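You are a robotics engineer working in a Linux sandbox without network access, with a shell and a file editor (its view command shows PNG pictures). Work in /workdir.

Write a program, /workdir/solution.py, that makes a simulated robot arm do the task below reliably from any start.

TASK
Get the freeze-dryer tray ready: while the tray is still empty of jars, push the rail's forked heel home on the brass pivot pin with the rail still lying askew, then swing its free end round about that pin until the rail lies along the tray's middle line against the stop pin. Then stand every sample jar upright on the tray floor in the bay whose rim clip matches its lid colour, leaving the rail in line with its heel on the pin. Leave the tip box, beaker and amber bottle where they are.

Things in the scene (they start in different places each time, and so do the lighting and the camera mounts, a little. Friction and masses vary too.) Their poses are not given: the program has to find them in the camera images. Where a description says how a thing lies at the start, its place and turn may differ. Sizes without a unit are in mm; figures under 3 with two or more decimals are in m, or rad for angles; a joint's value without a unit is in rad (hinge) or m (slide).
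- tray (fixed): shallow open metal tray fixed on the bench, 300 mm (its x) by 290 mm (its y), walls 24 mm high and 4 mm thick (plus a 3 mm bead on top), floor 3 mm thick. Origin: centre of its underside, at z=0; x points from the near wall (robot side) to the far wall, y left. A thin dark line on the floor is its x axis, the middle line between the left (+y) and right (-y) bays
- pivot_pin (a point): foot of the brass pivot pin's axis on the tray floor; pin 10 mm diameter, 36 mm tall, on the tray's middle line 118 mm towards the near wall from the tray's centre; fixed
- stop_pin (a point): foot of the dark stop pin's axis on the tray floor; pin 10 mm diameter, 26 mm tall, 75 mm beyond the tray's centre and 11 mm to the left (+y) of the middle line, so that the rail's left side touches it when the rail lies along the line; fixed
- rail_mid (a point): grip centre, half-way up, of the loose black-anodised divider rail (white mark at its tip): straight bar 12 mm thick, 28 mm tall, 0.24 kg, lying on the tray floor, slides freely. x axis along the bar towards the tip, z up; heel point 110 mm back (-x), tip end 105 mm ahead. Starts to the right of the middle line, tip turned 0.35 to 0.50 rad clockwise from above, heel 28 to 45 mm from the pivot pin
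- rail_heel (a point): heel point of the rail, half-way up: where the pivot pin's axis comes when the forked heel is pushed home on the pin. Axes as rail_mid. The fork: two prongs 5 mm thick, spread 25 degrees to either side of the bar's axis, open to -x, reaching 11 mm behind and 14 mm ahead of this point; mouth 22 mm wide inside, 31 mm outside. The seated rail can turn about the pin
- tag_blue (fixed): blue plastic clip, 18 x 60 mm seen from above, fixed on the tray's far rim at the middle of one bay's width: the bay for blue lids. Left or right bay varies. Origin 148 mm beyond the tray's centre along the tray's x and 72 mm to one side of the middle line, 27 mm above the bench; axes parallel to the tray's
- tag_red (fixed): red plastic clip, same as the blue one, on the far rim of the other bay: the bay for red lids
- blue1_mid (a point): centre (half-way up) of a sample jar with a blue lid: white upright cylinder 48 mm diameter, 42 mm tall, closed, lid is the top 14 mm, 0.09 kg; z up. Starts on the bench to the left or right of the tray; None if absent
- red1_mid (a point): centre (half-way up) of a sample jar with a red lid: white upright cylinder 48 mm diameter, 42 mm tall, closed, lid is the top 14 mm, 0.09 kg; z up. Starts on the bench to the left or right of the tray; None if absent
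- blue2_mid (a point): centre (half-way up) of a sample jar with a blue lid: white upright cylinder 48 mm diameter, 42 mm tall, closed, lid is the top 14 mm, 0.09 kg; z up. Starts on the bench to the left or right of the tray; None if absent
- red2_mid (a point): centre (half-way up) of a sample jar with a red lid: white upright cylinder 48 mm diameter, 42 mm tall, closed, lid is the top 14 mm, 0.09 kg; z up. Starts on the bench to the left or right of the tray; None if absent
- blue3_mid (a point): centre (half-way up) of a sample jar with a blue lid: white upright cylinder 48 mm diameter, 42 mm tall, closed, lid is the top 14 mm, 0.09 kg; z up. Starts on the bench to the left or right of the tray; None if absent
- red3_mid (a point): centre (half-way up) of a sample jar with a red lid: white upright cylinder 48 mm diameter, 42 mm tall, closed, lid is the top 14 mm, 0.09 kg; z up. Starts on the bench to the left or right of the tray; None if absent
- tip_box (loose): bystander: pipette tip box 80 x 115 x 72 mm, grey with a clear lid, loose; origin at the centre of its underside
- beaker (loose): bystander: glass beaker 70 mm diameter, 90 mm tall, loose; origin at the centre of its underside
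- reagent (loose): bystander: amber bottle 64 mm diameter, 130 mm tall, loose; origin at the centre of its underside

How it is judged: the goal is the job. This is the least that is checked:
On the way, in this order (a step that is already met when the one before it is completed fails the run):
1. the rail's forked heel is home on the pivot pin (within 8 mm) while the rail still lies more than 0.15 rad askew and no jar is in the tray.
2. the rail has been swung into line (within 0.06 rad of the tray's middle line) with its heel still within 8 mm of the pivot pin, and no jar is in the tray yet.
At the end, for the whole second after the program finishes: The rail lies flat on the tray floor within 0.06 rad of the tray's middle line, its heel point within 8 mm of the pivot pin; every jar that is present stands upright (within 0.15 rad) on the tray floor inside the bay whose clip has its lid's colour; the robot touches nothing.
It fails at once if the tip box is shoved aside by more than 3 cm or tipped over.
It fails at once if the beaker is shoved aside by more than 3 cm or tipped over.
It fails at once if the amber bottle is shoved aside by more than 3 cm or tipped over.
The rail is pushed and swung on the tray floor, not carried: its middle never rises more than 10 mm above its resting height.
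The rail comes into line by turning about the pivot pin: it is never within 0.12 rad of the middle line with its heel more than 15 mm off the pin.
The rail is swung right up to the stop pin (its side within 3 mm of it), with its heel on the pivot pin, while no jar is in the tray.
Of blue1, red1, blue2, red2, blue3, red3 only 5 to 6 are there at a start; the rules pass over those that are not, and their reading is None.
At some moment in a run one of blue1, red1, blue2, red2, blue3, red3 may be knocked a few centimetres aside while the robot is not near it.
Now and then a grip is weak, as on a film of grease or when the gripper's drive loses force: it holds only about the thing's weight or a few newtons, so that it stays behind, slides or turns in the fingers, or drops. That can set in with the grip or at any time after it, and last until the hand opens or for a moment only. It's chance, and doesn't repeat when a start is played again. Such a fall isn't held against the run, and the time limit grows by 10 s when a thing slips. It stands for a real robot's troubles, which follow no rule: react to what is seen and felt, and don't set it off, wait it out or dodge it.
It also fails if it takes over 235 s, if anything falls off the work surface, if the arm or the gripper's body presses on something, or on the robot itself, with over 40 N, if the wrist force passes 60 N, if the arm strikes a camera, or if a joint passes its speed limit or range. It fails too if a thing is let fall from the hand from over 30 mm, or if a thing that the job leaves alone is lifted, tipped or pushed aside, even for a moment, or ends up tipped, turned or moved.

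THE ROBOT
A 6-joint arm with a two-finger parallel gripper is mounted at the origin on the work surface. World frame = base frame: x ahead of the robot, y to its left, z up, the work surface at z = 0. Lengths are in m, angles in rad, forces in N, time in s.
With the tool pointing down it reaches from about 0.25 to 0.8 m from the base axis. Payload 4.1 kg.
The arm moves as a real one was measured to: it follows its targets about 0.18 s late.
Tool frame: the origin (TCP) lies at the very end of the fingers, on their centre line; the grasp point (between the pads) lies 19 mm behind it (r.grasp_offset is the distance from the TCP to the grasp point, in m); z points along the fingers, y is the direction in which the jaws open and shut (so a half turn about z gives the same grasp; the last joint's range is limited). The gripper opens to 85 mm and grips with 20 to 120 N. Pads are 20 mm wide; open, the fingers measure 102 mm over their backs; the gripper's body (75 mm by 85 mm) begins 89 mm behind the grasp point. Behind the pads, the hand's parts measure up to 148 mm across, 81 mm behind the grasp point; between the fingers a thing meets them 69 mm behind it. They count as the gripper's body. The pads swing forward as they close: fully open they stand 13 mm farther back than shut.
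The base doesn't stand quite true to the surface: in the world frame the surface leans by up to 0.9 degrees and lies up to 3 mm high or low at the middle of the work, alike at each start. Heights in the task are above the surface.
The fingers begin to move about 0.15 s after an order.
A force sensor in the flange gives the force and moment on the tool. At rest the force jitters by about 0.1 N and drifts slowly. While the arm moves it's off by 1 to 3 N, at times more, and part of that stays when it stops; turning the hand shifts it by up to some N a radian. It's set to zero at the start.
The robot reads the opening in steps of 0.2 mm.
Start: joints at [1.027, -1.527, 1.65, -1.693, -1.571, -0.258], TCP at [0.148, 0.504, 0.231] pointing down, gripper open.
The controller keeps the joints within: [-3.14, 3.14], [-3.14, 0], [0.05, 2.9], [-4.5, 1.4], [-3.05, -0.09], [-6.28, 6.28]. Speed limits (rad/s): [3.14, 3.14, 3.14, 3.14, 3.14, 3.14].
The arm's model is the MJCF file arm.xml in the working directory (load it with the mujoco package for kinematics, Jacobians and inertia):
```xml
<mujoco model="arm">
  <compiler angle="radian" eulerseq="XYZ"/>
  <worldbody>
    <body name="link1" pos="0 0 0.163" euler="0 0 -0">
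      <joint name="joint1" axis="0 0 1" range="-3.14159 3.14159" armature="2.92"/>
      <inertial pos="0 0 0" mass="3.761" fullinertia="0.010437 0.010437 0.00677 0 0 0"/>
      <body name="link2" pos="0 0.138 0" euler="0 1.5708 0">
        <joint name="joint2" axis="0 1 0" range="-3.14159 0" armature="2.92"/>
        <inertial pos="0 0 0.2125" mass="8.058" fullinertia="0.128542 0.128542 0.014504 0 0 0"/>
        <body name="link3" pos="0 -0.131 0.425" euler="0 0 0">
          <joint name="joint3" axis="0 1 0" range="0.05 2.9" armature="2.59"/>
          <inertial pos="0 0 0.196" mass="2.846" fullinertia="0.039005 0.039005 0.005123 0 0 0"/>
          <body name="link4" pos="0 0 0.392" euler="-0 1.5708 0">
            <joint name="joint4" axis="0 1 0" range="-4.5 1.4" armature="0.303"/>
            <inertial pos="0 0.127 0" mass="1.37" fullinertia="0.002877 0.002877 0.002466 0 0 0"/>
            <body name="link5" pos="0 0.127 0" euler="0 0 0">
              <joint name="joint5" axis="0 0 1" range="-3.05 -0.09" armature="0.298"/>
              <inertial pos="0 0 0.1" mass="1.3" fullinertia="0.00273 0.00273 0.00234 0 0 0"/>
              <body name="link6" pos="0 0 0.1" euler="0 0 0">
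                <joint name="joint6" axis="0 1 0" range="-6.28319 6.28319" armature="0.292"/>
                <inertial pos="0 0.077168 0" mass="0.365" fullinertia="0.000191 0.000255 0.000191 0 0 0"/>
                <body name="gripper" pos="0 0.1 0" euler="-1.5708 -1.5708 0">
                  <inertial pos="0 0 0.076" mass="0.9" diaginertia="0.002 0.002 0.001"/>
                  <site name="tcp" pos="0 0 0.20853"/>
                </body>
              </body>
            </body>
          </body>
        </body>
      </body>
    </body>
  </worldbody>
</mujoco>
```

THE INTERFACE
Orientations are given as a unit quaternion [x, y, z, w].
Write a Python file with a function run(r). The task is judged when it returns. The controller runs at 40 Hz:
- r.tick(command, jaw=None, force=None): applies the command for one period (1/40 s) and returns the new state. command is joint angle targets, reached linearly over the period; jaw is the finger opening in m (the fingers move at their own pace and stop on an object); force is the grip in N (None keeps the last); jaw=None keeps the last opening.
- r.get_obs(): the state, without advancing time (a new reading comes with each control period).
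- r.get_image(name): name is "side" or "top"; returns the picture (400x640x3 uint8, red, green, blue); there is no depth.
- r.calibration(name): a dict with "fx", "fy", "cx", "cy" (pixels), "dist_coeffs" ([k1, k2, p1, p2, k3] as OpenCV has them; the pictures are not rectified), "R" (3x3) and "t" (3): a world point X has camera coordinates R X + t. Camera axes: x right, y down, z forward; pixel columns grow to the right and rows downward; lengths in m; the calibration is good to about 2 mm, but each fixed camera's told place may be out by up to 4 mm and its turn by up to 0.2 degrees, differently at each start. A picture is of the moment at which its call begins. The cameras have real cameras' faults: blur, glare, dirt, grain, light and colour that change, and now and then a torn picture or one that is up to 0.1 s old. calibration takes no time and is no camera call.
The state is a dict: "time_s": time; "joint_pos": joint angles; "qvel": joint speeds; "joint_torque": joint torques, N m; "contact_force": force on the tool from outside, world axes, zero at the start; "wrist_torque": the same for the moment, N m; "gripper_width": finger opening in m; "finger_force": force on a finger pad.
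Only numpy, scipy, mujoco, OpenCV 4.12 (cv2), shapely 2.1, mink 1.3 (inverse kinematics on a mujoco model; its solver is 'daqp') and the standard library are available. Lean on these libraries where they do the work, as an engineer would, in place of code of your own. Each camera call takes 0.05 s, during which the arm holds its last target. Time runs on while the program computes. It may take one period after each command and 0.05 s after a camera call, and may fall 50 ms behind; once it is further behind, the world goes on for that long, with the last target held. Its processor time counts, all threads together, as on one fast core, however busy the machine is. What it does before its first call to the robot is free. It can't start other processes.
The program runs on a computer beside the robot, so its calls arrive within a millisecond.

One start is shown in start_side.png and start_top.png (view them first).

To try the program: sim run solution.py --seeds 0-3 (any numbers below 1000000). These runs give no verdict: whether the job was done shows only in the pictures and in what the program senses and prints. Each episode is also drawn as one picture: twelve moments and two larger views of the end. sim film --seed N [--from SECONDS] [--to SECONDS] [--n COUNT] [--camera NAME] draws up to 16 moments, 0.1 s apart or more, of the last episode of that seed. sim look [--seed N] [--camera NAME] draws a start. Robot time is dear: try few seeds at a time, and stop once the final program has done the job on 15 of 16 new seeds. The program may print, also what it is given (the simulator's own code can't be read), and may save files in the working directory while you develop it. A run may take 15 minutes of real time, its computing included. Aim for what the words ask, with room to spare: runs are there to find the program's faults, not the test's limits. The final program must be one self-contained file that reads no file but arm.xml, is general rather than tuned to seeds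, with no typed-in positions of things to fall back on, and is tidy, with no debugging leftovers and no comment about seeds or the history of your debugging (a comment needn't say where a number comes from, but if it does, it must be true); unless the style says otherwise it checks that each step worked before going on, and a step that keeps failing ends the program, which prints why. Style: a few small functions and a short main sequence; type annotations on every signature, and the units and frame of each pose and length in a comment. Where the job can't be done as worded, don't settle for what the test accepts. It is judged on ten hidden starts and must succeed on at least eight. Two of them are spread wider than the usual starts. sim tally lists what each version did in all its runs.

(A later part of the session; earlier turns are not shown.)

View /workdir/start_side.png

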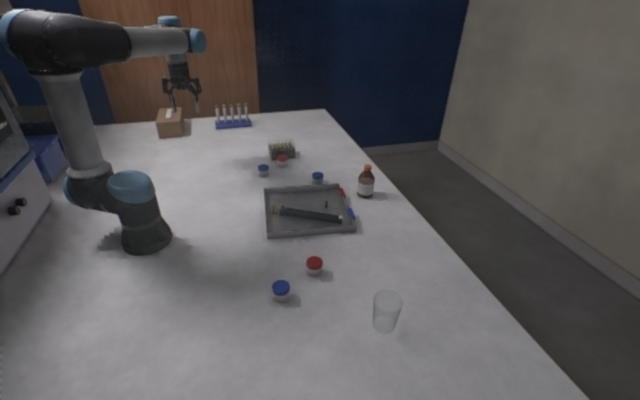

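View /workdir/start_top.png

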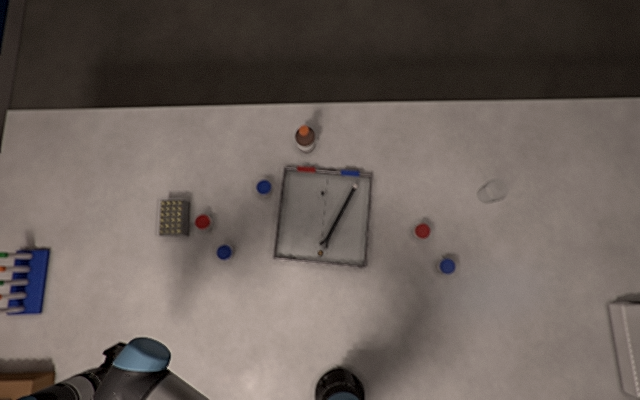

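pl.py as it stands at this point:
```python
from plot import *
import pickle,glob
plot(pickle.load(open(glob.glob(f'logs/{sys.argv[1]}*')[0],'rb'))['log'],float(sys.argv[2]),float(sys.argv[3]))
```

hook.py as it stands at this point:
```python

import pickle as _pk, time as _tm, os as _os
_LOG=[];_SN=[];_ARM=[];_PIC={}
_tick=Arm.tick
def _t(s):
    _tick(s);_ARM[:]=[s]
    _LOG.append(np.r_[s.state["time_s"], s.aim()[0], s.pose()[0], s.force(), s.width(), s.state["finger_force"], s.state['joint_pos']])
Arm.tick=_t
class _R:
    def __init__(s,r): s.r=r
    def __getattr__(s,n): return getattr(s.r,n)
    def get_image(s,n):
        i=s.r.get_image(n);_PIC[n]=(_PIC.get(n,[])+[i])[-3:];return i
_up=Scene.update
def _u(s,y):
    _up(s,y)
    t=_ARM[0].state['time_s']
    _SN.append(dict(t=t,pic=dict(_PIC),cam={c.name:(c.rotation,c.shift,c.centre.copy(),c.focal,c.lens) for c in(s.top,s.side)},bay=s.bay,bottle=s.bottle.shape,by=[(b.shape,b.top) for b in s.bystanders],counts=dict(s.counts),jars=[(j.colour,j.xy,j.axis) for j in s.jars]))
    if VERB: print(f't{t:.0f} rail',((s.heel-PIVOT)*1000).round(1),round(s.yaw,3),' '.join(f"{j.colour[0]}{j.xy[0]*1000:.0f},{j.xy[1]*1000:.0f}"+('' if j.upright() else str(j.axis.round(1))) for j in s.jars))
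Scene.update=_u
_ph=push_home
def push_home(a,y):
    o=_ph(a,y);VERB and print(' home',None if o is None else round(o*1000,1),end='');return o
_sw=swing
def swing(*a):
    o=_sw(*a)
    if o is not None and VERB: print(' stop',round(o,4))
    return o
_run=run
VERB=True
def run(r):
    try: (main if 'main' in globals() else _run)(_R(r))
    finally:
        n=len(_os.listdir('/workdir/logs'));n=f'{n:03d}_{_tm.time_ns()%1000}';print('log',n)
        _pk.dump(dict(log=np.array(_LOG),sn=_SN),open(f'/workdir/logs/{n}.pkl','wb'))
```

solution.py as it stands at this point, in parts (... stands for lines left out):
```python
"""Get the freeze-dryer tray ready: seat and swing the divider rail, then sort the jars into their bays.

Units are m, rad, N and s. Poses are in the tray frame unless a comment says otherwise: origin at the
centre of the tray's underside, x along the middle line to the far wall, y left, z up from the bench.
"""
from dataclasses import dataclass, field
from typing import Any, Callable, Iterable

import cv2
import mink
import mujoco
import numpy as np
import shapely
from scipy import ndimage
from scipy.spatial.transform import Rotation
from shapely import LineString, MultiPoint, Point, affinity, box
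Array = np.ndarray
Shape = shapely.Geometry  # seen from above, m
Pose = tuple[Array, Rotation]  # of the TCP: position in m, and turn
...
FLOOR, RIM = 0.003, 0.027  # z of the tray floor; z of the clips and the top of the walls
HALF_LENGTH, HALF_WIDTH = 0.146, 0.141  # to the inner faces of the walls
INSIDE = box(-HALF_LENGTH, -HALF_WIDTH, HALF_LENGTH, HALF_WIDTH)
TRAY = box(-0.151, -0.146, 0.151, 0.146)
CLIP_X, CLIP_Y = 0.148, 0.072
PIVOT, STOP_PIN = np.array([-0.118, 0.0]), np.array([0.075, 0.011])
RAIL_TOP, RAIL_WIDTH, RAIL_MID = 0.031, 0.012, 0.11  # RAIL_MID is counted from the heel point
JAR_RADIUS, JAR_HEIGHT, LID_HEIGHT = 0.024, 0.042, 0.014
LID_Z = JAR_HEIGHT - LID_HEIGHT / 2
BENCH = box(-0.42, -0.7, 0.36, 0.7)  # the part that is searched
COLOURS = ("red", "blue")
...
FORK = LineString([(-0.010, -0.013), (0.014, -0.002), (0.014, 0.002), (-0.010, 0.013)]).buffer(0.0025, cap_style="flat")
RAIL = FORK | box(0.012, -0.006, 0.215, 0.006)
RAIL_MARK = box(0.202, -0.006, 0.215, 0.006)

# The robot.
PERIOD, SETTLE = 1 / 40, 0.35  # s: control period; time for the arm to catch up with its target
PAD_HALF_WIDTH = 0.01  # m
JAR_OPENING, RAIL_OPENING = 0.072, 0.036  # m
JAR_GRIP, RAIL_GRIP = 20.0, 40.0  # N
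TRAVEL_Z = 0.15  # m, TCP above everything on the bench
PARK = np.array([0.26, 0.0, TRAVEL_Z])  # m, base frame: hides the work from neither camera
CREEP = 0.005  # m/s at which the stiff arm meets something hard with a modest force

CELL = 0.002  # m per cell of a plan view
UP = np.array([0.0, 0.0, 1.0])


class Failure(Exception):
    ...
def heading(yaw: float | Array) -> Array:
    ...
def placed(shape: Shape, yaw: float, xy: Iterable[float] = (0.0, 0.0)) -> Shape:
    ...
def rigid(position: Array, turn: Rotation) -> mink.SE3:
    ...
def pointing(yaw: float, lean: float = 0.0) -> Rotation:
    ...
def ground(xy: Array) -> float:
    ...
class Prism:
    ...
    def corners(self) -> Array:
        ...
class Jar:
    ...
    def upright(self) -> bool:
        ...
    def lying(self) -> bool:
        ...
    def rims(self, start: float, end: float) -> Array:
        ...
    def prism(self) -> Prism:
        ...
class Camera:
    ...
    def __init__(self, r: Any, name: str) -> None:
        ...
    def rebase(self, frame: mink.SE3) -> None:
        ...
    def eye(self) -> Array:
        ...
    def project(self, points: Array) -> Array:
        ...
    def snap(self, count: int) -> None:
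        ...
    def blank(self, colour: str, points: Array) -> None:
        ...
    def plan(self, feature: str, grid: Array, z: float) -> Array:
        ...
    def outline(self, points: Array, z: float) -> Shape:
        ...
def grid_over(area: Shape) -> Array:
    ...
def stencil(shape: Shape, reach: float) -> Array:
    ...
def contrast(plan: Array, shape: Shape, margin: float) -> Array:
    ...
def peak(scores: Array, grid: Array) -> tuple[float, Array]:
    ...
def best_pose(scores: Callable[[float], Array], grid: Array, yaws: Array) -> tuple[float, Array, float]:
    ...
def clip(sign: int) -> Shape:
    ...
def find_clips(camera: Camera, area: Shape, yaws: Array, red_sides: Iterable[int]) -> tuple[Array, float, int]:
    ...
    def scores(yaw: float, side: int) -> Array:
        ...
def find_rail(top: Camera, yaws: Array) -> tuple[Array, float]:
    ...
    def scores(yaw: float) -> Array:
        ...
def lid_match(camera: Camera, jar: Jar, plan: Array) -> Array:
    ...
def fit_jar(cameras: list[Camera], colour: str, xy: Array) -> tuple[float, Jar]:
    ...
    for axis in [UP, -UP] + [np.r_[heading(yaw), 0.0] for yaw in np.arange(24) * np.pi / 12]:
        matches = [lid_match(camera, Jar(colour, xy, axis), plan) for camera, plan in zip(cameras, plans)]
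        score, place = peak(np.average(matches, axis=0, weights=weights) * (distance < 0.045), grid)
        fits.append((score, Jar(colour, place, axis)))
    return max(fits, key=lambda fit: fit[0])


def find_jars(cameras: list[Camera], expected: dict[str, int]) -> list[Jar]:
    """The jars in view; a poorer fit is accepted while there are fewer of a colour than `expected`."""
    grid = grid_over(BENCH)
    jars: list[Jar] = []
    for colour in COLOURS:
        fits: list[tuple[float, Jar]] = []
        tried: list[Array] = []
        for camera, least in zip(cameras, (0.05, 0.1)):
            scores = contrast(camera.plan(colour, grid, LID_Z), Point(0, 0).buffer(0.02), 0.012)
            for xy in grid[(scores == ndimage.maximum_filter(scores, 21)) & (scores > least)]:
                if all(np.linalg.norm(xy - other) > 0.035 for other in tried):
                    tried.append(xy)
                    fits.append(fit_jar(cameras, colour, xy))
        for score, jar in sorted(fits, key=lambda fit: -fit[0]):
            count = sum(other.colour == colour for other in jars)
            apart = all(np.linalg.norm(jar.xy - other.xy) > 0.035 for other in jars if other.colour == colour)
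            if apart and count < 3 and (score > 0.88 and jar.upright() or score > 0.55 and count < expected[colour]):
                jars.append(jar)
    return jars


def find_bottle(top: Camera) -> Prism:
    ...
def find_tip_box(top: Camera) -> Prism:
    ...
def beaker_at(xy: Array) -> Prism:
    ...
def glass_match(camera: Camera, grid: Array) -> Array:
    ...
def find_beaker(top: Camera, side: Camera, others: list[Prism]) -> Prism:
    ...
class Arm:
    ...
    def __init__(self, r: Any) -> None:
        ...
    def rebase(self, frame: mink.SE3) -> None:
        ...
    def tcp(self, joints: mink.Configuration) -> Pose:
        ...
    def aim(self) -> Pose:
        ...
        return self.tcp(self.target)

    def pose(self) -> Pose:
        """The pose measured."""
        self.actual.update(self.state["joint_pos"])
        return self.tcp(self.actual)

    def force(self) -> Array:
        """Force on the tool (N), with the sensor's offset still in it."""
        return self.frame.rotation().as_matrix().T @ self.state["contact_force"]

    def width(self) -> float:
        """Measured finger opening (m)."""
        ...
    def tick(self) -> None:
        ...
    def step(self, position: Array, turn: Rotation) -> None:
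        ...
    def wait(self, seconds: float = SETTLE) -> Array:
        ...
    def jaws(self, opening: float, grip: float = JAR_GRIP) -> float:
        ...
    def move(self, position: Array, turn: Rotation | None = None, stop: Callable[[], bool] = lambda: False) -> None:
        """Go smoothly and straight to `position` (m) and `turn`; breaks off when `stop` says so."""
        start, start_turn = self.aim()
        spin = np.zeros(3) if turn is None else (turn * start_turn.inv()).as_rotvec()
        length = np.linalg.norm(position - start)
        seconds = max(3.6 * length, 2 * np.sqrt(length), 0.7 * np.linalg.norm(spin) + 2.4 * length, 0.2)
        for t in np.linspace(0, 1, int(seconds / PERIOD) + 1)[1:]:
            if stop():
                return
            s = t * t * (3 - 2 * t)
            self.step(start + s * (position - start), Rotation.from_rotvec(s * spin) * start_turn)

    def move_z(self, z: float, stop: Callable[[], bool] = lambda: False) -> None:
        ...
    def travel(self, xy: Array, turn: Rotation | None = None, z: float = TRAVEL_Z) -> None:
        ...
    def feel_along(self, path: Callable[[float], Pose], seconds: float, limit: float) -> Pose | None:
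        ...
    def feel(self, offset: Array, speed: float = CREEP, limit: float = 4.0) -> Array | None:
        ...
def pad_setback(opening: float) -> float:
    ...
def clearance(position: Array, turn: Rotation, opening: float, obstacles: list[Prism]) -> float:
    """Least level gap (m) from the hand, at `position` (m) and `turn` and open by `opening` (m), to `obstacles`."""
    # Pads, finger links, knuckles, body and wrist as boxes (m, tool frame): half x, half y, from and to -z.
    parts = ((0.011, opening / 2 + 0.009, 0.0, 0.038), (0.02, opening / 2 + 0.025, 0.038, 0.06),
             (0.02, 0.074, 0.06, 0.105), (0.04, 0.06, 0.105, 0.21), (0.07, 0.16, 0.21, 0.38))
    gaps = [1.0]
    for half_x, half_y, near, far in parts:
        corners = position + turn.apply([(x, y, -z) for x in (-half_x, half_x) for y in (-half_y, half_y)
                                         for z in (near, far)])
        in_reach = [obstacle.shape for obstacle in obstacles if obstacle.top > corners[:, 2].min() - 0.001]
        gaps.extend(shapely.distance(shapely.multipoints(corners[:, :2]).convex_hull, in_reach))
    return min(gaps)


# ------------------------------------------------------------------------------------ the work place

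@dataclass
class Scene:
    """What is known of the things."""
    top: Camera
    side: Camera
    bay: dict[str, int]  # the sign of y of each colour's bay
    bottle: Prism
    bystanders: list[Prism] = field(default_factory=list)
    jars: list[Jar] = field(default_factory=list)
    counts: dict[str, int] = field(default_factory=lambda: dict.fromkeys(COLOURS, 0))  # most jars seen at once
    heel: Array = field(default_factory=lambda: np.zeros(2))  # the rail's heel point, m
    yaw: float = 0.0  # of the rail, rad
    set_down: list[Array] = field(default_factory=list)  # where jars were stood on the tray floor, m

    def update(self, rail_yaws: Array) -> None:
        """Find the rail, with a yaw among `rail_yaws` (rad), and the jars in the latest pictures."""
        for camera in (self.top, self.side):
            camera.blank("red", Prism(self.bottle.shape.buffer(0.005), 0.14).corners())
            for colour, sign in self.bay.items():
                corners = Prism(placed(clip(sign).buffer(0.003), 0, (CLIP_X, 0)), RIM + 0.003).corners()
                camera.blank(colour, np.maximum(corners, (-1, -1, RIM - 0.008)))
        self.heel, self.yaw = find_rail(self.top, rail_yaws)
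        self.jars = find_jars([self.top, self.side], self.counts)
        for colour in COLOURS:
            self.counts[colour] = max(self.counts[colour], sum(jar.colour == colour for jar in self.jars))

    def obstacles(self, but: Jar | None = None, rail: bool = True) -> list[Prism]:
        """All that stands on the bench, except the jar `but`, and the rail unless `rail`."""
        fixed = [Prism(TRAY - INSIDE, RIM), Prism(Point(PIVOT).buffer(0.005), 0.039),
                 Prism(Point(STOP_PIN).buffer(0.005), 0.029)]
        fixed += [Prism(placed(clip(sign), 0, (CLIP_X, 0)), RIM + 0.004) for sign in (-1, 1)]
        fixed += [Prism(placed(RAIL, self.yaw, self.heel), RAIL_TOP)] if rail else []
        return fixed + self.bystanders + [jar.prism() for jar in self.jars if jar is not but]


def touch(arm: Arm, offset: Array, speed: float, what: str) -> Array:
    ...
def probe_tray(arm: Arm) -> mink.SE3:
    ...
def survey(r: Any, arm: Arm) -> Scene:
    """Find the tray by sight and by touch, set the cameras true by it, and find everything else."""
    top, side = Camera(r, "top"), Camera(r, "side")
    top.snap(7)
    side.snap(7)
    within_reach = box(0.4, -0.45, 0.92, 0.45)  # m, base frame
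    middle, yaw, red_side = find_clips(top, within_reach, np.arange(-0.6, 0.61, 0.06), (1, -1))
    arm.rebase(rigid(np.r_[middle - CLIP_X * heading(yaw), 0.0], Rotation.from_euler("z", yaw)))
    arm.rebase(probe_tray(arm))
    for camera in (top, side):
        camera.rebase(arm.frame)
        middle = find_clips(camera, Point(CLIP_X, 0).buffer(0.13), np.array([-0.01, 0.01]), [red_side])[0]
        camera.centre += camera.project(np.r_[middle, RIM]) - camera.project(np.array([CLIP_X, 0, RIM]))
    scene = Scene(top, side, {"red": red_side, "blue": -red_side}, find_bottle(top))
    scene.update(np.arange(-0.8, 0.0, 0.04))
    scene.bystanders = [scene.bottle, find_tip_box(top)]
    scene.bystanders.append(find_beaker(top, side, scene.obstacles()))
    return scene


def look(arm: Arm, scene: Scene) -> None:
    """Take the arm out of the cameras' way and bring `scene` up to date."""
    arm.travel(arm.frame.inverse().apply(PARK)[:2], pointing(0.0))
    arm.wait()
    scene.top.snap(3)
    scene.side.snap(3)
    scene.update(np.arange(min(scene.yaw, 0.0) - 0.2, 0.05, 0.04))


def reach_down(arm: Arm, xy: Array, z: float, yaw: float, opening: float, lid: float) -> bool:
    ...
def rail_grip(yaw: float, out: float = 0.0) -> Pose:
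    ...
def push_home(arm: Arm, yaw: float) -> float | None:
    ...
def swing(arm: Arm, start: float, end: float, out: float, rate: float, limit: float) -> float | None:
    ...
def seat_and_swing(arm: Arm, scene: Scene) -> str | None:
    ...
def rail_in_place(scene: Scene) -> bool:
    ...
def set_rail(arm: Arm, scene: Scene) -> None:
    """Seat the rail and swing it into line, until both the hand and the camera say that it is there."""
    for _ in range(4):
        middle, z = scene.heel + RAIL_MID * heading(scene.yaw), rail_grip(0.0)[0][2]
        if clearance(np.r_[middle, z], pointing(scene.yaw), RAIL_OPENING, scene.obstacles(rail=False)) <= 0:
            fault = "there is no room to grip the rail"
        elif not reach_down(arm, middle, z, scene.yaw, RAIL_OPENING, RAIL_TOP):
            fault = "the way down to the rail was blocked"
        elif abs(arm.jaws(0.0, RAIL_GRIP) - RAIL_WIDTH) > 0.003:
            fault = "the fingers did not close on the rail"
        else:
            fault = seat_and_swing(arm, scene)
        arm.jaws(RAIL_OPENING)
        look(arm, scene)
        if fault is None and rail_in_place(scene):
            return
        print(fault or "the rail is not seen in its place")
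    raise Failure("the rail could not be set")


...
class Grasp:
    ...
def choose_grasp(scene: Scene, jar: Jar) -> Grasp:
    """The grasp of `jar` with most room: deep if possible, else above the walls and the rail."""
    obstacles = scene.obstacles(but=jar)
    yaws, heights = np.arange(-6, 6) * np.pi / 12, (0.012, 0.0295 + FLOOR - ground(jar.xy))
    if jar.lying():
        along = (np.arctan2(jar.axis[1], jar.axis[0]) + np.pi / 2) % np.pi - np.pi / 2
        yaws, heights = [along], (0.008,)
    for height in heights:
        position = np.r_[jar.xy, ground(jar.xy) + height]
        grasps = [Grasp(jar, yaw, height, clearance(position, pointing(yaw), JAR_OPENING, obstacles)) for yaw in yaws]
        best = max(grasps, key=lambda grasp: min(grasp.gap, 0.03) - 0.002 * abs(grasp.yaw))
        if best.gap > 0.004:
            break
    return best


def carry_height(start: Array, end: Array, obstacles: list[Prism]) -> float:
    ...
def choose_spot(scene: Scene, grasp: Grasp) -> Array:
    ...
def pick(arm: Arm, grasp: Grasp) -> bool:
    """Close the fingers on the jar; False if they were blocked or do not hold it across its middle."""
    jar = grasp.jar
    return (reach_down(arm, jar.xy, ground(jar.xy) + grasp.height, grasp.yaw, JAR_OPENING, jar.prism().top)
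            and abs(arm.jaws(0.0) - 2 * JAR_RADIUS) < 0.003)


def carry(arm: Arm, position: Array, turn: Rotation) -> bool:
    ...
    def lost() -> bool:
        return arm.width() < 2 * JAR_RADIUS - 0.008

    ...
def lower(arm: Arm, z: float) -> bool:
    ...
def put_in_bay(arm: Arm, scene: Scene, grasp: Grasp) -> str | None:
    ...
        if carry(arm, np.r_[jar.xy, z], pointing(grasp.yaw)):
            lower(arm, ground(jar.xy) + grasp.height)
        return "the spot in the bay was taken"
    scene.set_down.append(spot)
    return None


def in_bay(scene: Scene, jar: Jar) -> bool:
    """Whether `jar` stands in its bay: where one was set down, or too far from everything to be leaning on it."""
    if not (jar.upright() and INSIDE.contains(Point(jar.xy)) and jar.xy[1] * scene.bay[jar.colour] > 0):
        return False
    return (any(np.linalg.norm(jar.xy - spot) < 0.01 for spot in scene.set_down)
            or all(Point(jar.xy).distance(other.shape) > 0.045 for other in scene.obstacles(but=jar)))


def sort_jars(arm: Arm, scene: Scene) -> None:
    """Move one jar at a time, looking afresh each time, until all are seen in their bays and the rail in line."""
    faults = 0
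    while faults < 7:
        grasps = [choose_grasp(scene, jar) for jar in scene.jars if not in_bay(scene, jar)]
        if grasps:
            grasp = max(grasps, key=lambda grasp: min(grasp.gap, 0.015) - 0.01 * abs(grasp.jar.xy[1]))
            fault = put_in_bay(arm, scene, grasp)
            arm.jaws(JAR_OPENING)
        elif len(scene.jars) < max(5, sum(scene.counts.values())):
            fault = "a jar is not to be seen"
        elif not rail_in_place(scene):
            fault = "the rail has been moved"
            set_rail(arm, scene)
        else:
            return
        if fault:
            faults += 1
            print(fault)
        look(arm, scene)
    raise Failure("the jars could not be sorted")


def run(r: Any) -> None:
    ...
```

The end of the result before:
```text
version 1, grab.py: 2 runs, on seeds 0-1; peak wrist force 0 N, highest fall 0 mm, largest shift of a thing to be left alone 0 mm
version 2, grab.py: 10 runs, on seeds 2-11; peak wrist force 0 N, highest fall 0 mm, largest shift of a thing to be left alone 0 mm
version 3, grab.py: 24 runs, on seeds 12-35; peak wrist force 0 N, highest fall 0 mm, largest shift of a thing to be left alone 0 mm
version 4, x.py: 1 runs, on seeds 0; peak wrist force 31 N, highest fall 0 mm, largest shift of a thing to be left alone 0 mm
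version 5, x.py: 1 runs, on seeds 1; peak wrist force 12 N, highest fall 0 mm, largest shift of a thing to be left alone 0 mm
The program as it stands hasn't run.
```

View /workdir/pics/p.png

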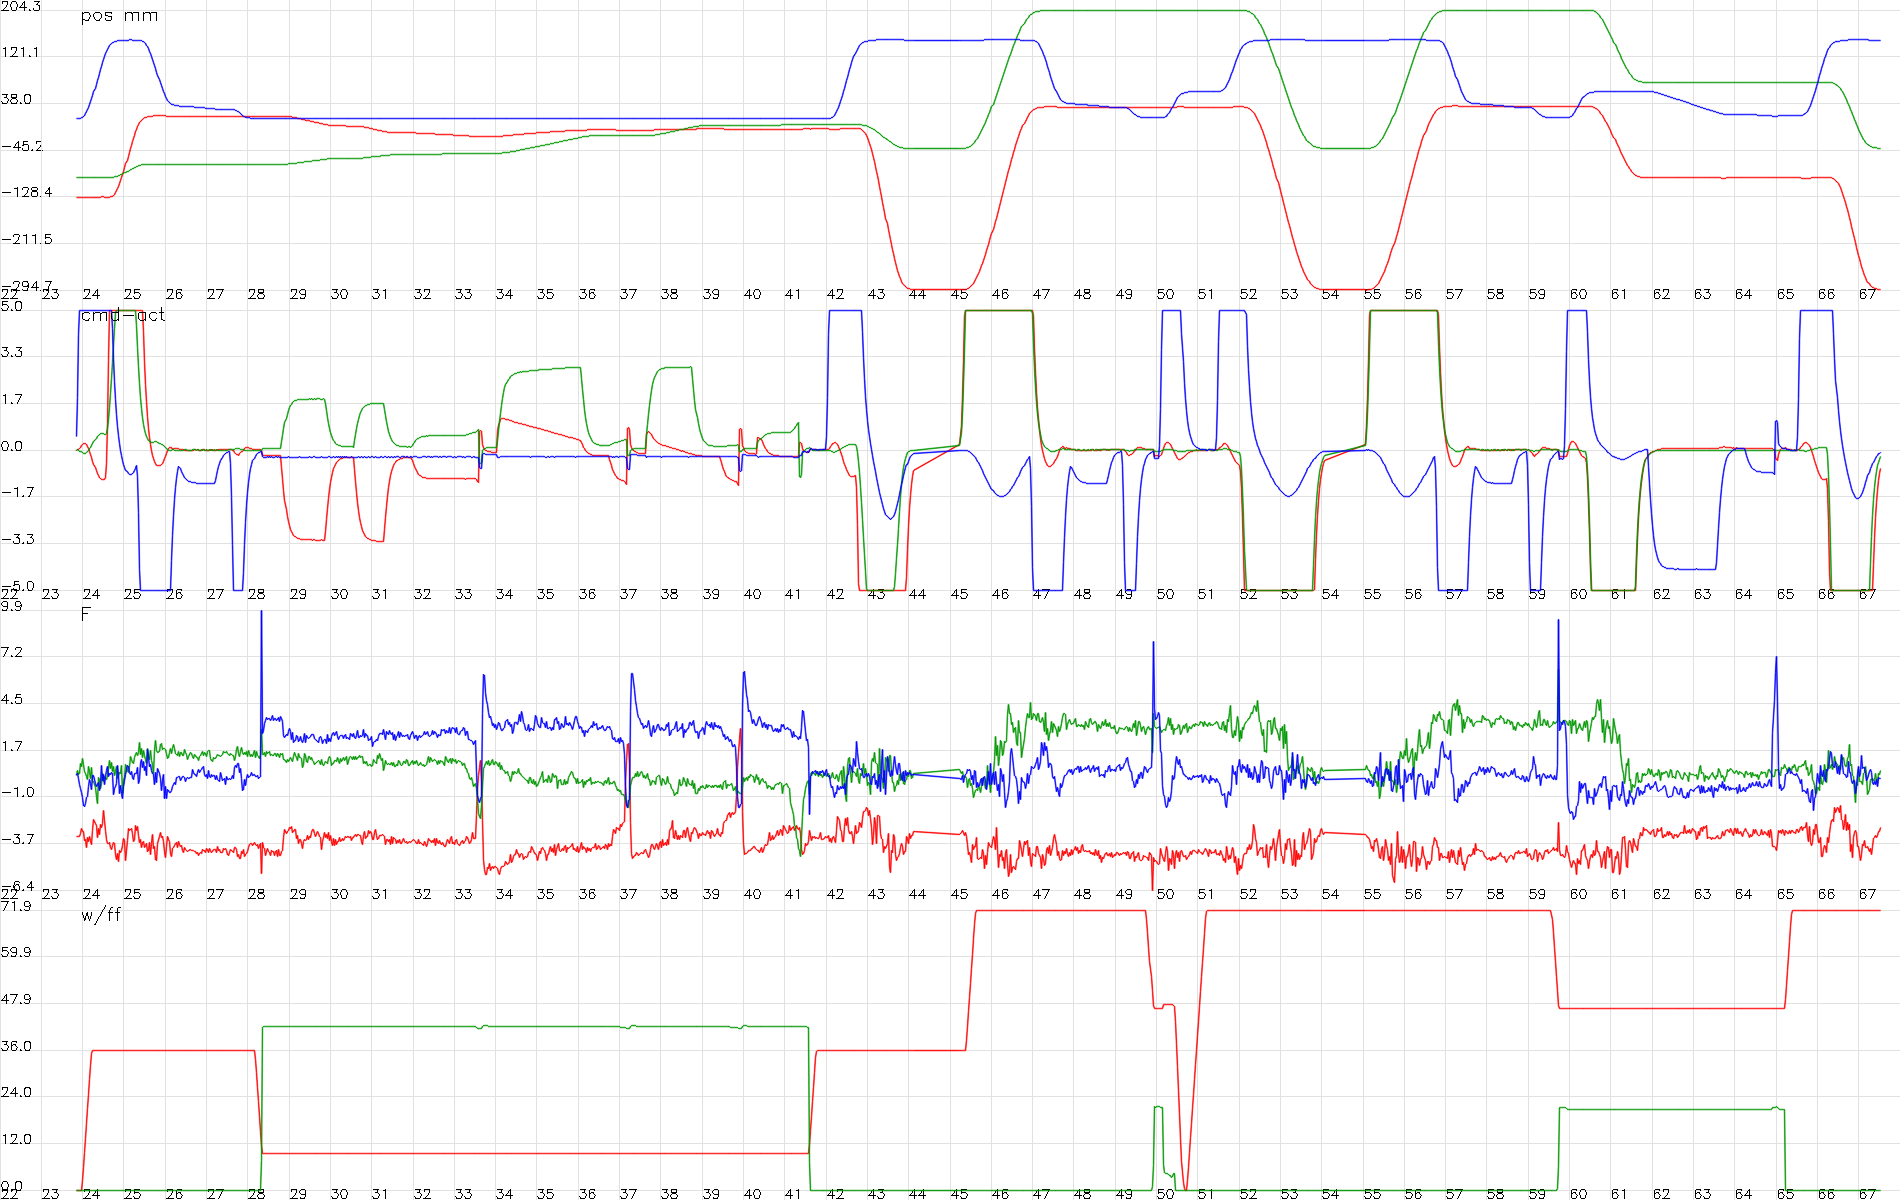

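```bash
cd /workdir; python3 - <<'E'
s=open('solution.py').read()
def rep(a,b):
    global s
    assert s.count(a)==1,(a,s.count(a)); s=s.replace(a,b)
rep('''PARK = np.array([0.26, 0.0, TRAVEL_Z])  # m, base frame: hides the work from neither camera
''','''PARK, FAR_PARK = np.array([0.26, 0.0]), np.array([0.15, 0.4])  # m, base frame: out of the cameras' way
REACH = Point(0, 0).buffer(0.8) - Point(0, 0).buffer(0.25)  # m, base frame
''')
rep('''def find_jars(cameras: list[Camera], expected: dict[str, int]) -> list[Jar]:
    """The jars in view; a poorer fit is accepted while there are fewer of a colour than `expected`."""
    grid = grid_over(BENCH)
''','''def find_jars(cameras: list[Camera], area: Shape, expected: dict[str, int]) -> list[Jar]:
    """The jars in `area`; a poorer fit is accepted while there are fewer of a colour than `expected`."""
    grid = grid_over(BENCH)
''')
rep("if all(np.linalg.norm(xy - other) > 0.035 for other in tried):","if area.contains(Point(xy)) and all(np.linalg.norm(xy - other) > 0.035 for other in tried):")
rep('''    def force(self)''','''    def from_base(self, xy: Array) -> Array:
        """The place (m) on the bench that is at `xy` (m) in the base frame."""
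        return self.frame.inverse().apply(np.r_[xy, 0.0])[:2]

    def reach(self) -> Shape:
        """The part of the bench that the hand can reach."""
        return shapely.transform(REACH, lambda ring: np.array([self.from_base(xy) for xy in ring]))

    def housings(self) -> list[Array]:
        """Corners (8, 3; m) of a cube round each joint housing."""
        cube = 0.085 * np.array(list(product((-1, 1), repeat=3)))
        return [self.frame.inverse().apply(origin) + cube for origin in self.target.data.xpos[1:7]]

    def force(self)''')
rep("from typing","from itertools import product\nfrom typing")
rep('''    def update(self, rail_yaws: Array) -> None:
        """Find the rail, with a yaw among `rail_yaws` (rad), and the jars in the latest pictures."""
        for camera in (self.top, self.side):
''','''    def update(self, housings: list[Array], rail_yaws: Array) -> None:
        """Find the rail, with a yaw among `rail_yaws` (rad), and the jars in the latest pictures."""
        for camera in (self.top, self.side):  # first wipe out all that is red or blue without being a lid
            for corners in housings:
                camera.blank("blue", corners)
''')
rep("find_jars([self.top, self.side], self.counts)","find_jars([self.top, self.side], self.reach, self.counts)")
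rep('''    bottle: Prism
''','''    reach: Shape  # where jars can be picked up
    bottle: Prism
''')
rep('''    def obstacles(self''','''    def jar_missing(self) -> bool:
        return len(self.jars) < max(5, sum(self.counts.values()))

    def obstacles(self''')
rep("-red_side}, find_bottle(top))\n    scene.update(np","-red_side}, arm.reach(), find_bottle(top))\n    scene.update([], np")
rep('''    arm.travel(arm.frame.inverse().apply(PARK)[:2], pointing(0.0))
    arm.wait()
    scene.top.snap(3)
    scene.side.snap(3)
    scene.update(np.arange(min(scene.yaw, 0.0) - 0.2, 0.05, 0.04))
''','''    arm.travel(arm.from_base(PARK), pointing(0.0))
    for park in (PARK, FAR_PARK):
        arm.travel(arm.from_base(park))
        arm.wait(0.2)
        scene.top.snap(3)
        scene.side.snap(3)
        scene.update(arm.housings(), np.arange(min(scene.yaw, 0.0) - 0.3, 0.05, 0.04))
        if not scene.jar_missing():
            break
    arm.travel(arm.from_base(PARK))
''')
rep('''        length = np.linalg.norm(position - start)
''','''        length = np.linalg.norm(position - start)
        if length < 0.0001 and np.linalg.norm(spin) < 0.001:
            return
''')
rep("parts = ((0.011, opening / 2 + 0.009, 0.0, 0.038), (0.02, opening / 2 + 0.025, 0.038, 0.06),\n             (0.02, 0.074, 0.06, 0.105),","parts = ((0.011, opening / 2 + 0.009, pad_setback(2 * JAR_RADIUS), 0.038),\n             (0.02, opening / 2 + 0.025, 0.038, 0.06), (0.02, 0.074, 0.06, 0.105),\n            ")
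rep("min() - 0.001]","min() - 0.002]")
rep("(0.012, 0.0295 + FLOOR - ground(jar.xy))","(0.012, 0.028)")
rep("abs(arm.jaws(0.0, RAIL_GRIP) - RAIL_WIDTH) > 0.003","not -0.005 < arm.jaws(0.0, RAIL_GRIP) - RAIL_WIDTH < 0.002")
rep("abs(arm.jaws(0.0) - 2 * JAR_RADIUS) < 0.003)","-0.0035 < arm.jaws(0.0) - 2 * JAR_RADIUS < 0.004)")
rep("arm.width() < 2 * JAR_RADIUS - 0.008","arm.width() < 0.015")
rep('''def in_bay(''','''def choose_turning_place(arm: Arm, scene: Scene, jar: Jar, z: float, lean: float) -> tuple[Array, float]:
    """A place (m) on the open bench, and a yaw (rad), at which the hand has room at height `z` (m) and `lean` (rad)."""
    obstacles, base = scene.obstacles(but=jar), arm.from_base(np.zeros(2))
    options = []
    for radius, bearing, sign in product((0.38, 0.45, 0.52, 0.59), (-1.0, -0.8, -0.6, 0.6, 0.8, 1.0), (-1, 1)):
        xy = arm.from_base(radius * heading(bearing))
        yaw = np.arctan2(*(xy - base)[::-1]) + sign * np.pi / 2  # leaning across the arm keeps the wrist high
        wrist = xy - 0.35 * np.sign(lean) * heading(yaw)
        if BENCH.contains(Point(wrist)) and not TRAY.contains(Point(xy)):
            gap = min(clearance(np.r_[xy, z - 0.012], pointing(yaw, lean), JAR_OPENING, obstacles),
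                      *(Point(xy).distance(other.shape) - 0.05 for other in obstacles))
            options.append((min(gap, 0.03) - 0.01 * np.linalg.norm(xy - jar.xy), xy, yaw))
    merit, xy, yaw = max(options, key=lambda option: option[0])
    if merit < 0:
        raise Failure("there is no room to turn a fallen jar")
    return xy, yaw


def turn_over(arm: Arm, scene: Scene, grasp: Grasp) -> str | None:
    """Give a fallen jar a quarter turn towards upright: most of it by hand, the rest as it settles on release."""
    jar = grasp.jar
    lean = np.copysign(TURN_LEAN, jar.axis[:2] @ heading(grasp.yaw))
    across, along = (JAR_HEIGHT / 2, JAR_RADIUS) if jar.lying() else (JAR_RADIUS, JAR_HEIGHT / 2)  # to the tool, m
    z = across * np.sin(TURN_LEAN) + grasp.height * np.cos(TURN_LEAN)  # of the TCP when the jar's rim lands
    xy, yaw = choose_turning_place(arm, scene, jar, z, lean)
    above = np.r_[xy, carry_height(jar.xy, xy, scene.obstacles(but=jar)) + grasp.height]
    if not pick(arm, grasp):
        return "missed the fallen jar"
    if not (carry(arm, above, pointing(0.0)) and carry(arm, above, pointing(yaw))):
        return "lost the fallen jar"
    arm.move(np.r_[xy, z + 0.025], pointing(yaw, lean))
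    lower(arm, z)
    arm.jaws(JAR_OPENING)
    arm.wait()
    arm.travel(xy, pointing(yaw))
    return None


def in_bay(''')
rep('''    across, along = (JAR_HEIGHT / 2, JAR_RADIUS) if jar.lying() else (JAR_RADIUS, JAR_HEIGHT / 2)  # to the tool, m
''','''    across = JAR_HEIGHT / 2 if jar.lying() else JAR_RADIUS  # m, the jar's half size along the tool's x
''')
rep("CREEP = 0.005","TURN_LEAN = 1.13  # rad: well past a jar's tipping angle, with the hand still clear of the bench\nCREEP = 0.005")
rep("fault = put_in_bay(arm, scene, grasp)","fault = (put_in_bay if grasp.jar.upright() else turn_over)(arm, scene, grasp)")
rep("elif len(scene.jars) < max(5, sum(scene.counts.values())):","elif scene.jar_missing():")
open('solution.py','w').write(s)
h=open('hook.py').read().replace("def _u(s,y):\n    _up(s,y)","def _u(s,h,y):\n    _up(s,h,y)").replace("counts=dict","hous=h,reach=s.reach,counts=dict")
open('hook.py','w').write(h)
E
cat > e2.py <<'E'
def main(r):
    arm=Arm(r);sc=survey(r,arm)
    def go(j,flip=False):
        g=choose_grasp(sc,j)
        if flip: j.axis=-j.axis
        print('turn',j.colour,j.axis.round(1),round(g.gap,3),turn_over(arm,sc,g));arm.jaws(JAR_OPENING);look(arm,sc)
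    def odd(): return [j for j in sc.jars if not j.upright()]
    go([j for j in sc.jars if j.colour=='blue'][0])
    if odd(): go(odd()[0],True)
    for _ in range(3):
        if odd(): go(odd()[0])
    go([j for j in sc.jars if j.colour=='red'][0])
    if odd():
        g=choose_grasp(sc,odd()[0]);print(put_in_bay(arm,sc,g) if 0 else '',end='')
        pick(arm,g);carry(arm,np.array([-.03,.08,.07]),pointing(.7));print(lower(arm,-.002));arm.jaws(JAR_OPENING);look(arm,sc)
    if odd(): go(odd()[0])
E
cat solution.py hook.py e2.py > x.py; time sim run x.py --seeds 4-5
```

```text
seed 4: ran (122.22 s, 10.22 s of it while the program computed)
  peaks (forces smoothed over 0.04 s; joint_speed as a share of its limit): {'wrist_N': 15.76, 'joint_speed': 0.67}
  printed:
    t23 rail [35.9 -6.8] -0.36 r-132,267 r-47,309 b76,-475 b121,-303 b-29,-486
    turn blue [0. 0. 1.] 0.063 None
    t42 rail [35.1 -7.9] -0.352 r-46,309 r-131,267 b121,-303 b-29,-486 b-144,-439[-0.7 -0.7  0. ]
    turn blue [ 0.7  0.7 -0. ] 0.055 None
    t57 rail [35.1 -7.7] -0.354 r-131,267 r-47,309 b121,-303 b-29,-486
    t60 rail [35.6 -7.3] -0.356 r-132,267 r-47,309 b121,-303 b-29,-486
    turn red [0. 0. 1.] 0.049 None
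    t76 rail [35.1 -7.7] -0.354 r-47,309 r-156,267[-0.7  0.7  0. ] b121,-303 b-29,-486
    t79 rail [35.5 -7.3] -0.356 r-48,309 r-155,267[-0.7  0.7  0. ] b121,-303 b-29,-486
    True
    t93 rail [35.1 -7.7] -0.354 r-47,309 r-32,80[-0.7 -0.7  0. ] b121,-303 b-29,-486
    t96 rail [35.5 -7.3] -0.356 r-48,309 r-33,80[-0.7 -0.7  0. ] b121,-303 b-29,-486
    turn red [-0.7 -0.7  0. ] 0.022 None
    t116 rail [35.2 -7.8] -0.352 r-47,309 r-150,267 b121,-303 b-29,-486
    t118 rail [35.5 -7. ] -0.36 r-151,267 r-47,309 b121,-303 b-29,-486
    log 002_679
seed 5: ran (81.97 s, 6.87 s of it while the program computed)
  peaks (forces smoothed over 0.04 s; joint_speed as a share of its limit): {'wrist_N': 40.69, 'joint_speed': 0.64}
  printed:
    t23 rail [36.8 -9. ] -0.446 r-28,258 r-102,-321 r-109,-512 b18,318 b-125,364 b25,-375
    turn blue [0. 0. 1.] 0.035 None
    t43 rail [36.7 -9.7] -0.438 r-28,258 r-102,-321 r-109,-512 b-125,363 b25,-375 b-236,-304[-0.5 -0.9  0. ]
    turn blue [ 0.5  0.9 -0. ] 0.066 None
    t57 rail [36.8 -9.1] -0.446 r-8,221 r-102,-321 r-109,-512 b-126,364 b25,-375
    t59 rail [36.7 -9.7] -0.438 r-8,220 r-102,-321 r-109,-512 b-125,364 b25,-375
    turn red [0. 0. 1.] 0.029 None
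    t75 rail [36.8 -9.1] -0.446 r-102,-321 r-109,-512 r-163,-229 b-125,363 b25,-375
    t78 rail [36.6 -9.7] -0.438 r-102,-321 r-109,-512 r-163,-229 b-125,364 b25,-375
    log 001_96
seed 4 drawn, picture: /workdir/pics/film_40_4.png
seed 5 drawn, picture: /workdir/pics/film_40_5.png
2 run

real	1m56.204s
user	0m0.030s
sys	0m0.004s
```

View /workdir/pics/film_40_5.png

```bash
cd /workdir; sim film --seed 5 --from 66 --to 74 --n 12; python3 pl.py 001 28 75; sim tally | tail -2
```

View /workdir/pics/p.png

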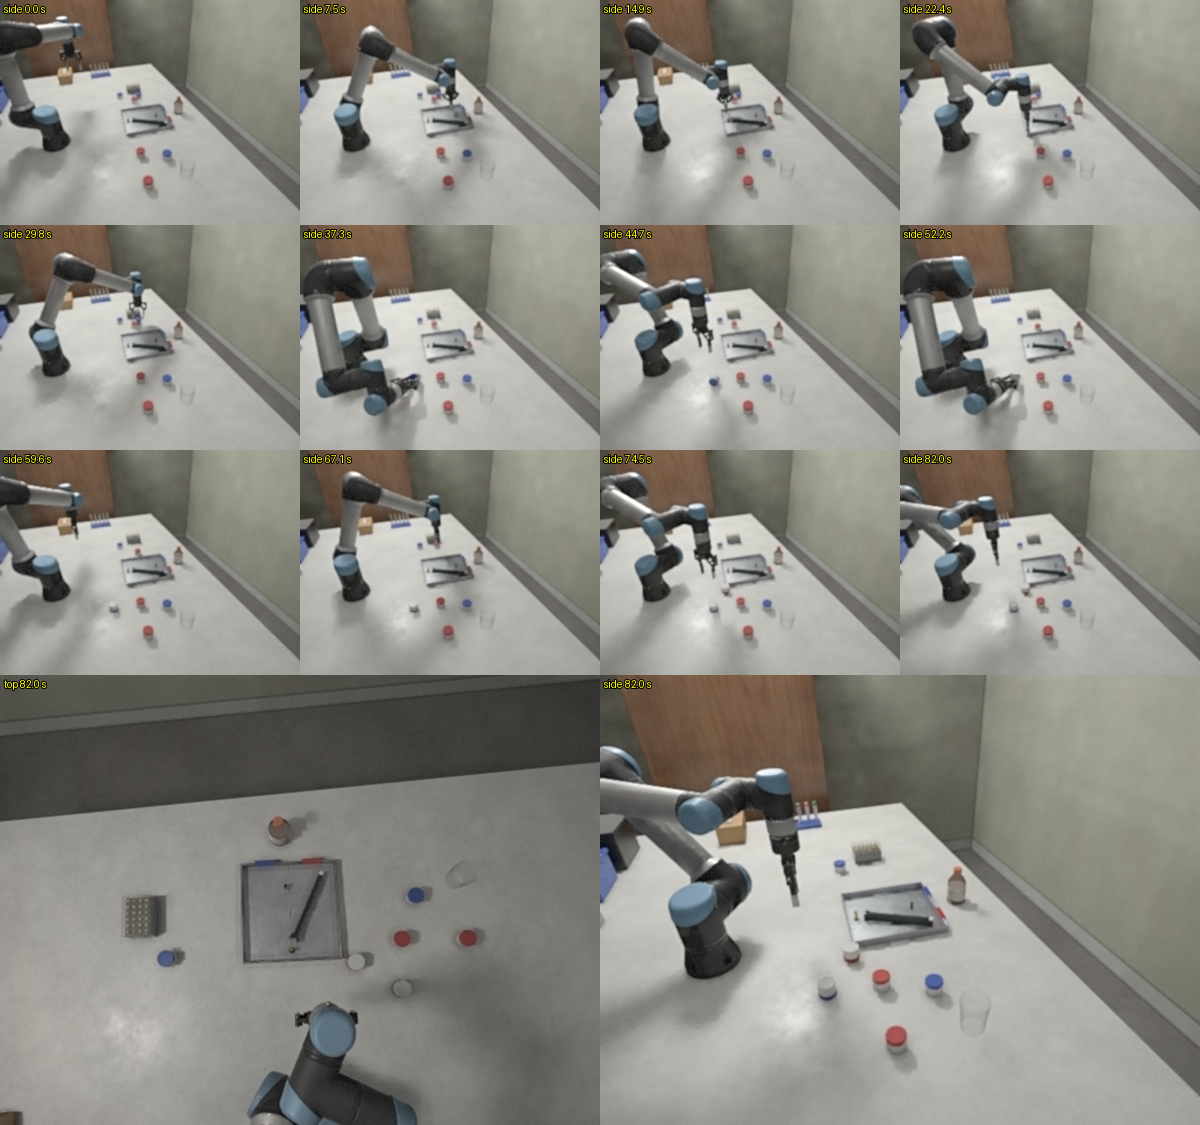

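```text
picture: /workdir/pics/part_0_5.png
version 6, x.py: 2 runs, on seeds 4-5; peak wrist force 41 N, highest fall 3 mm, largest shift of a thing to be left alone 0 mm
The program as it stands hasn't run.
```

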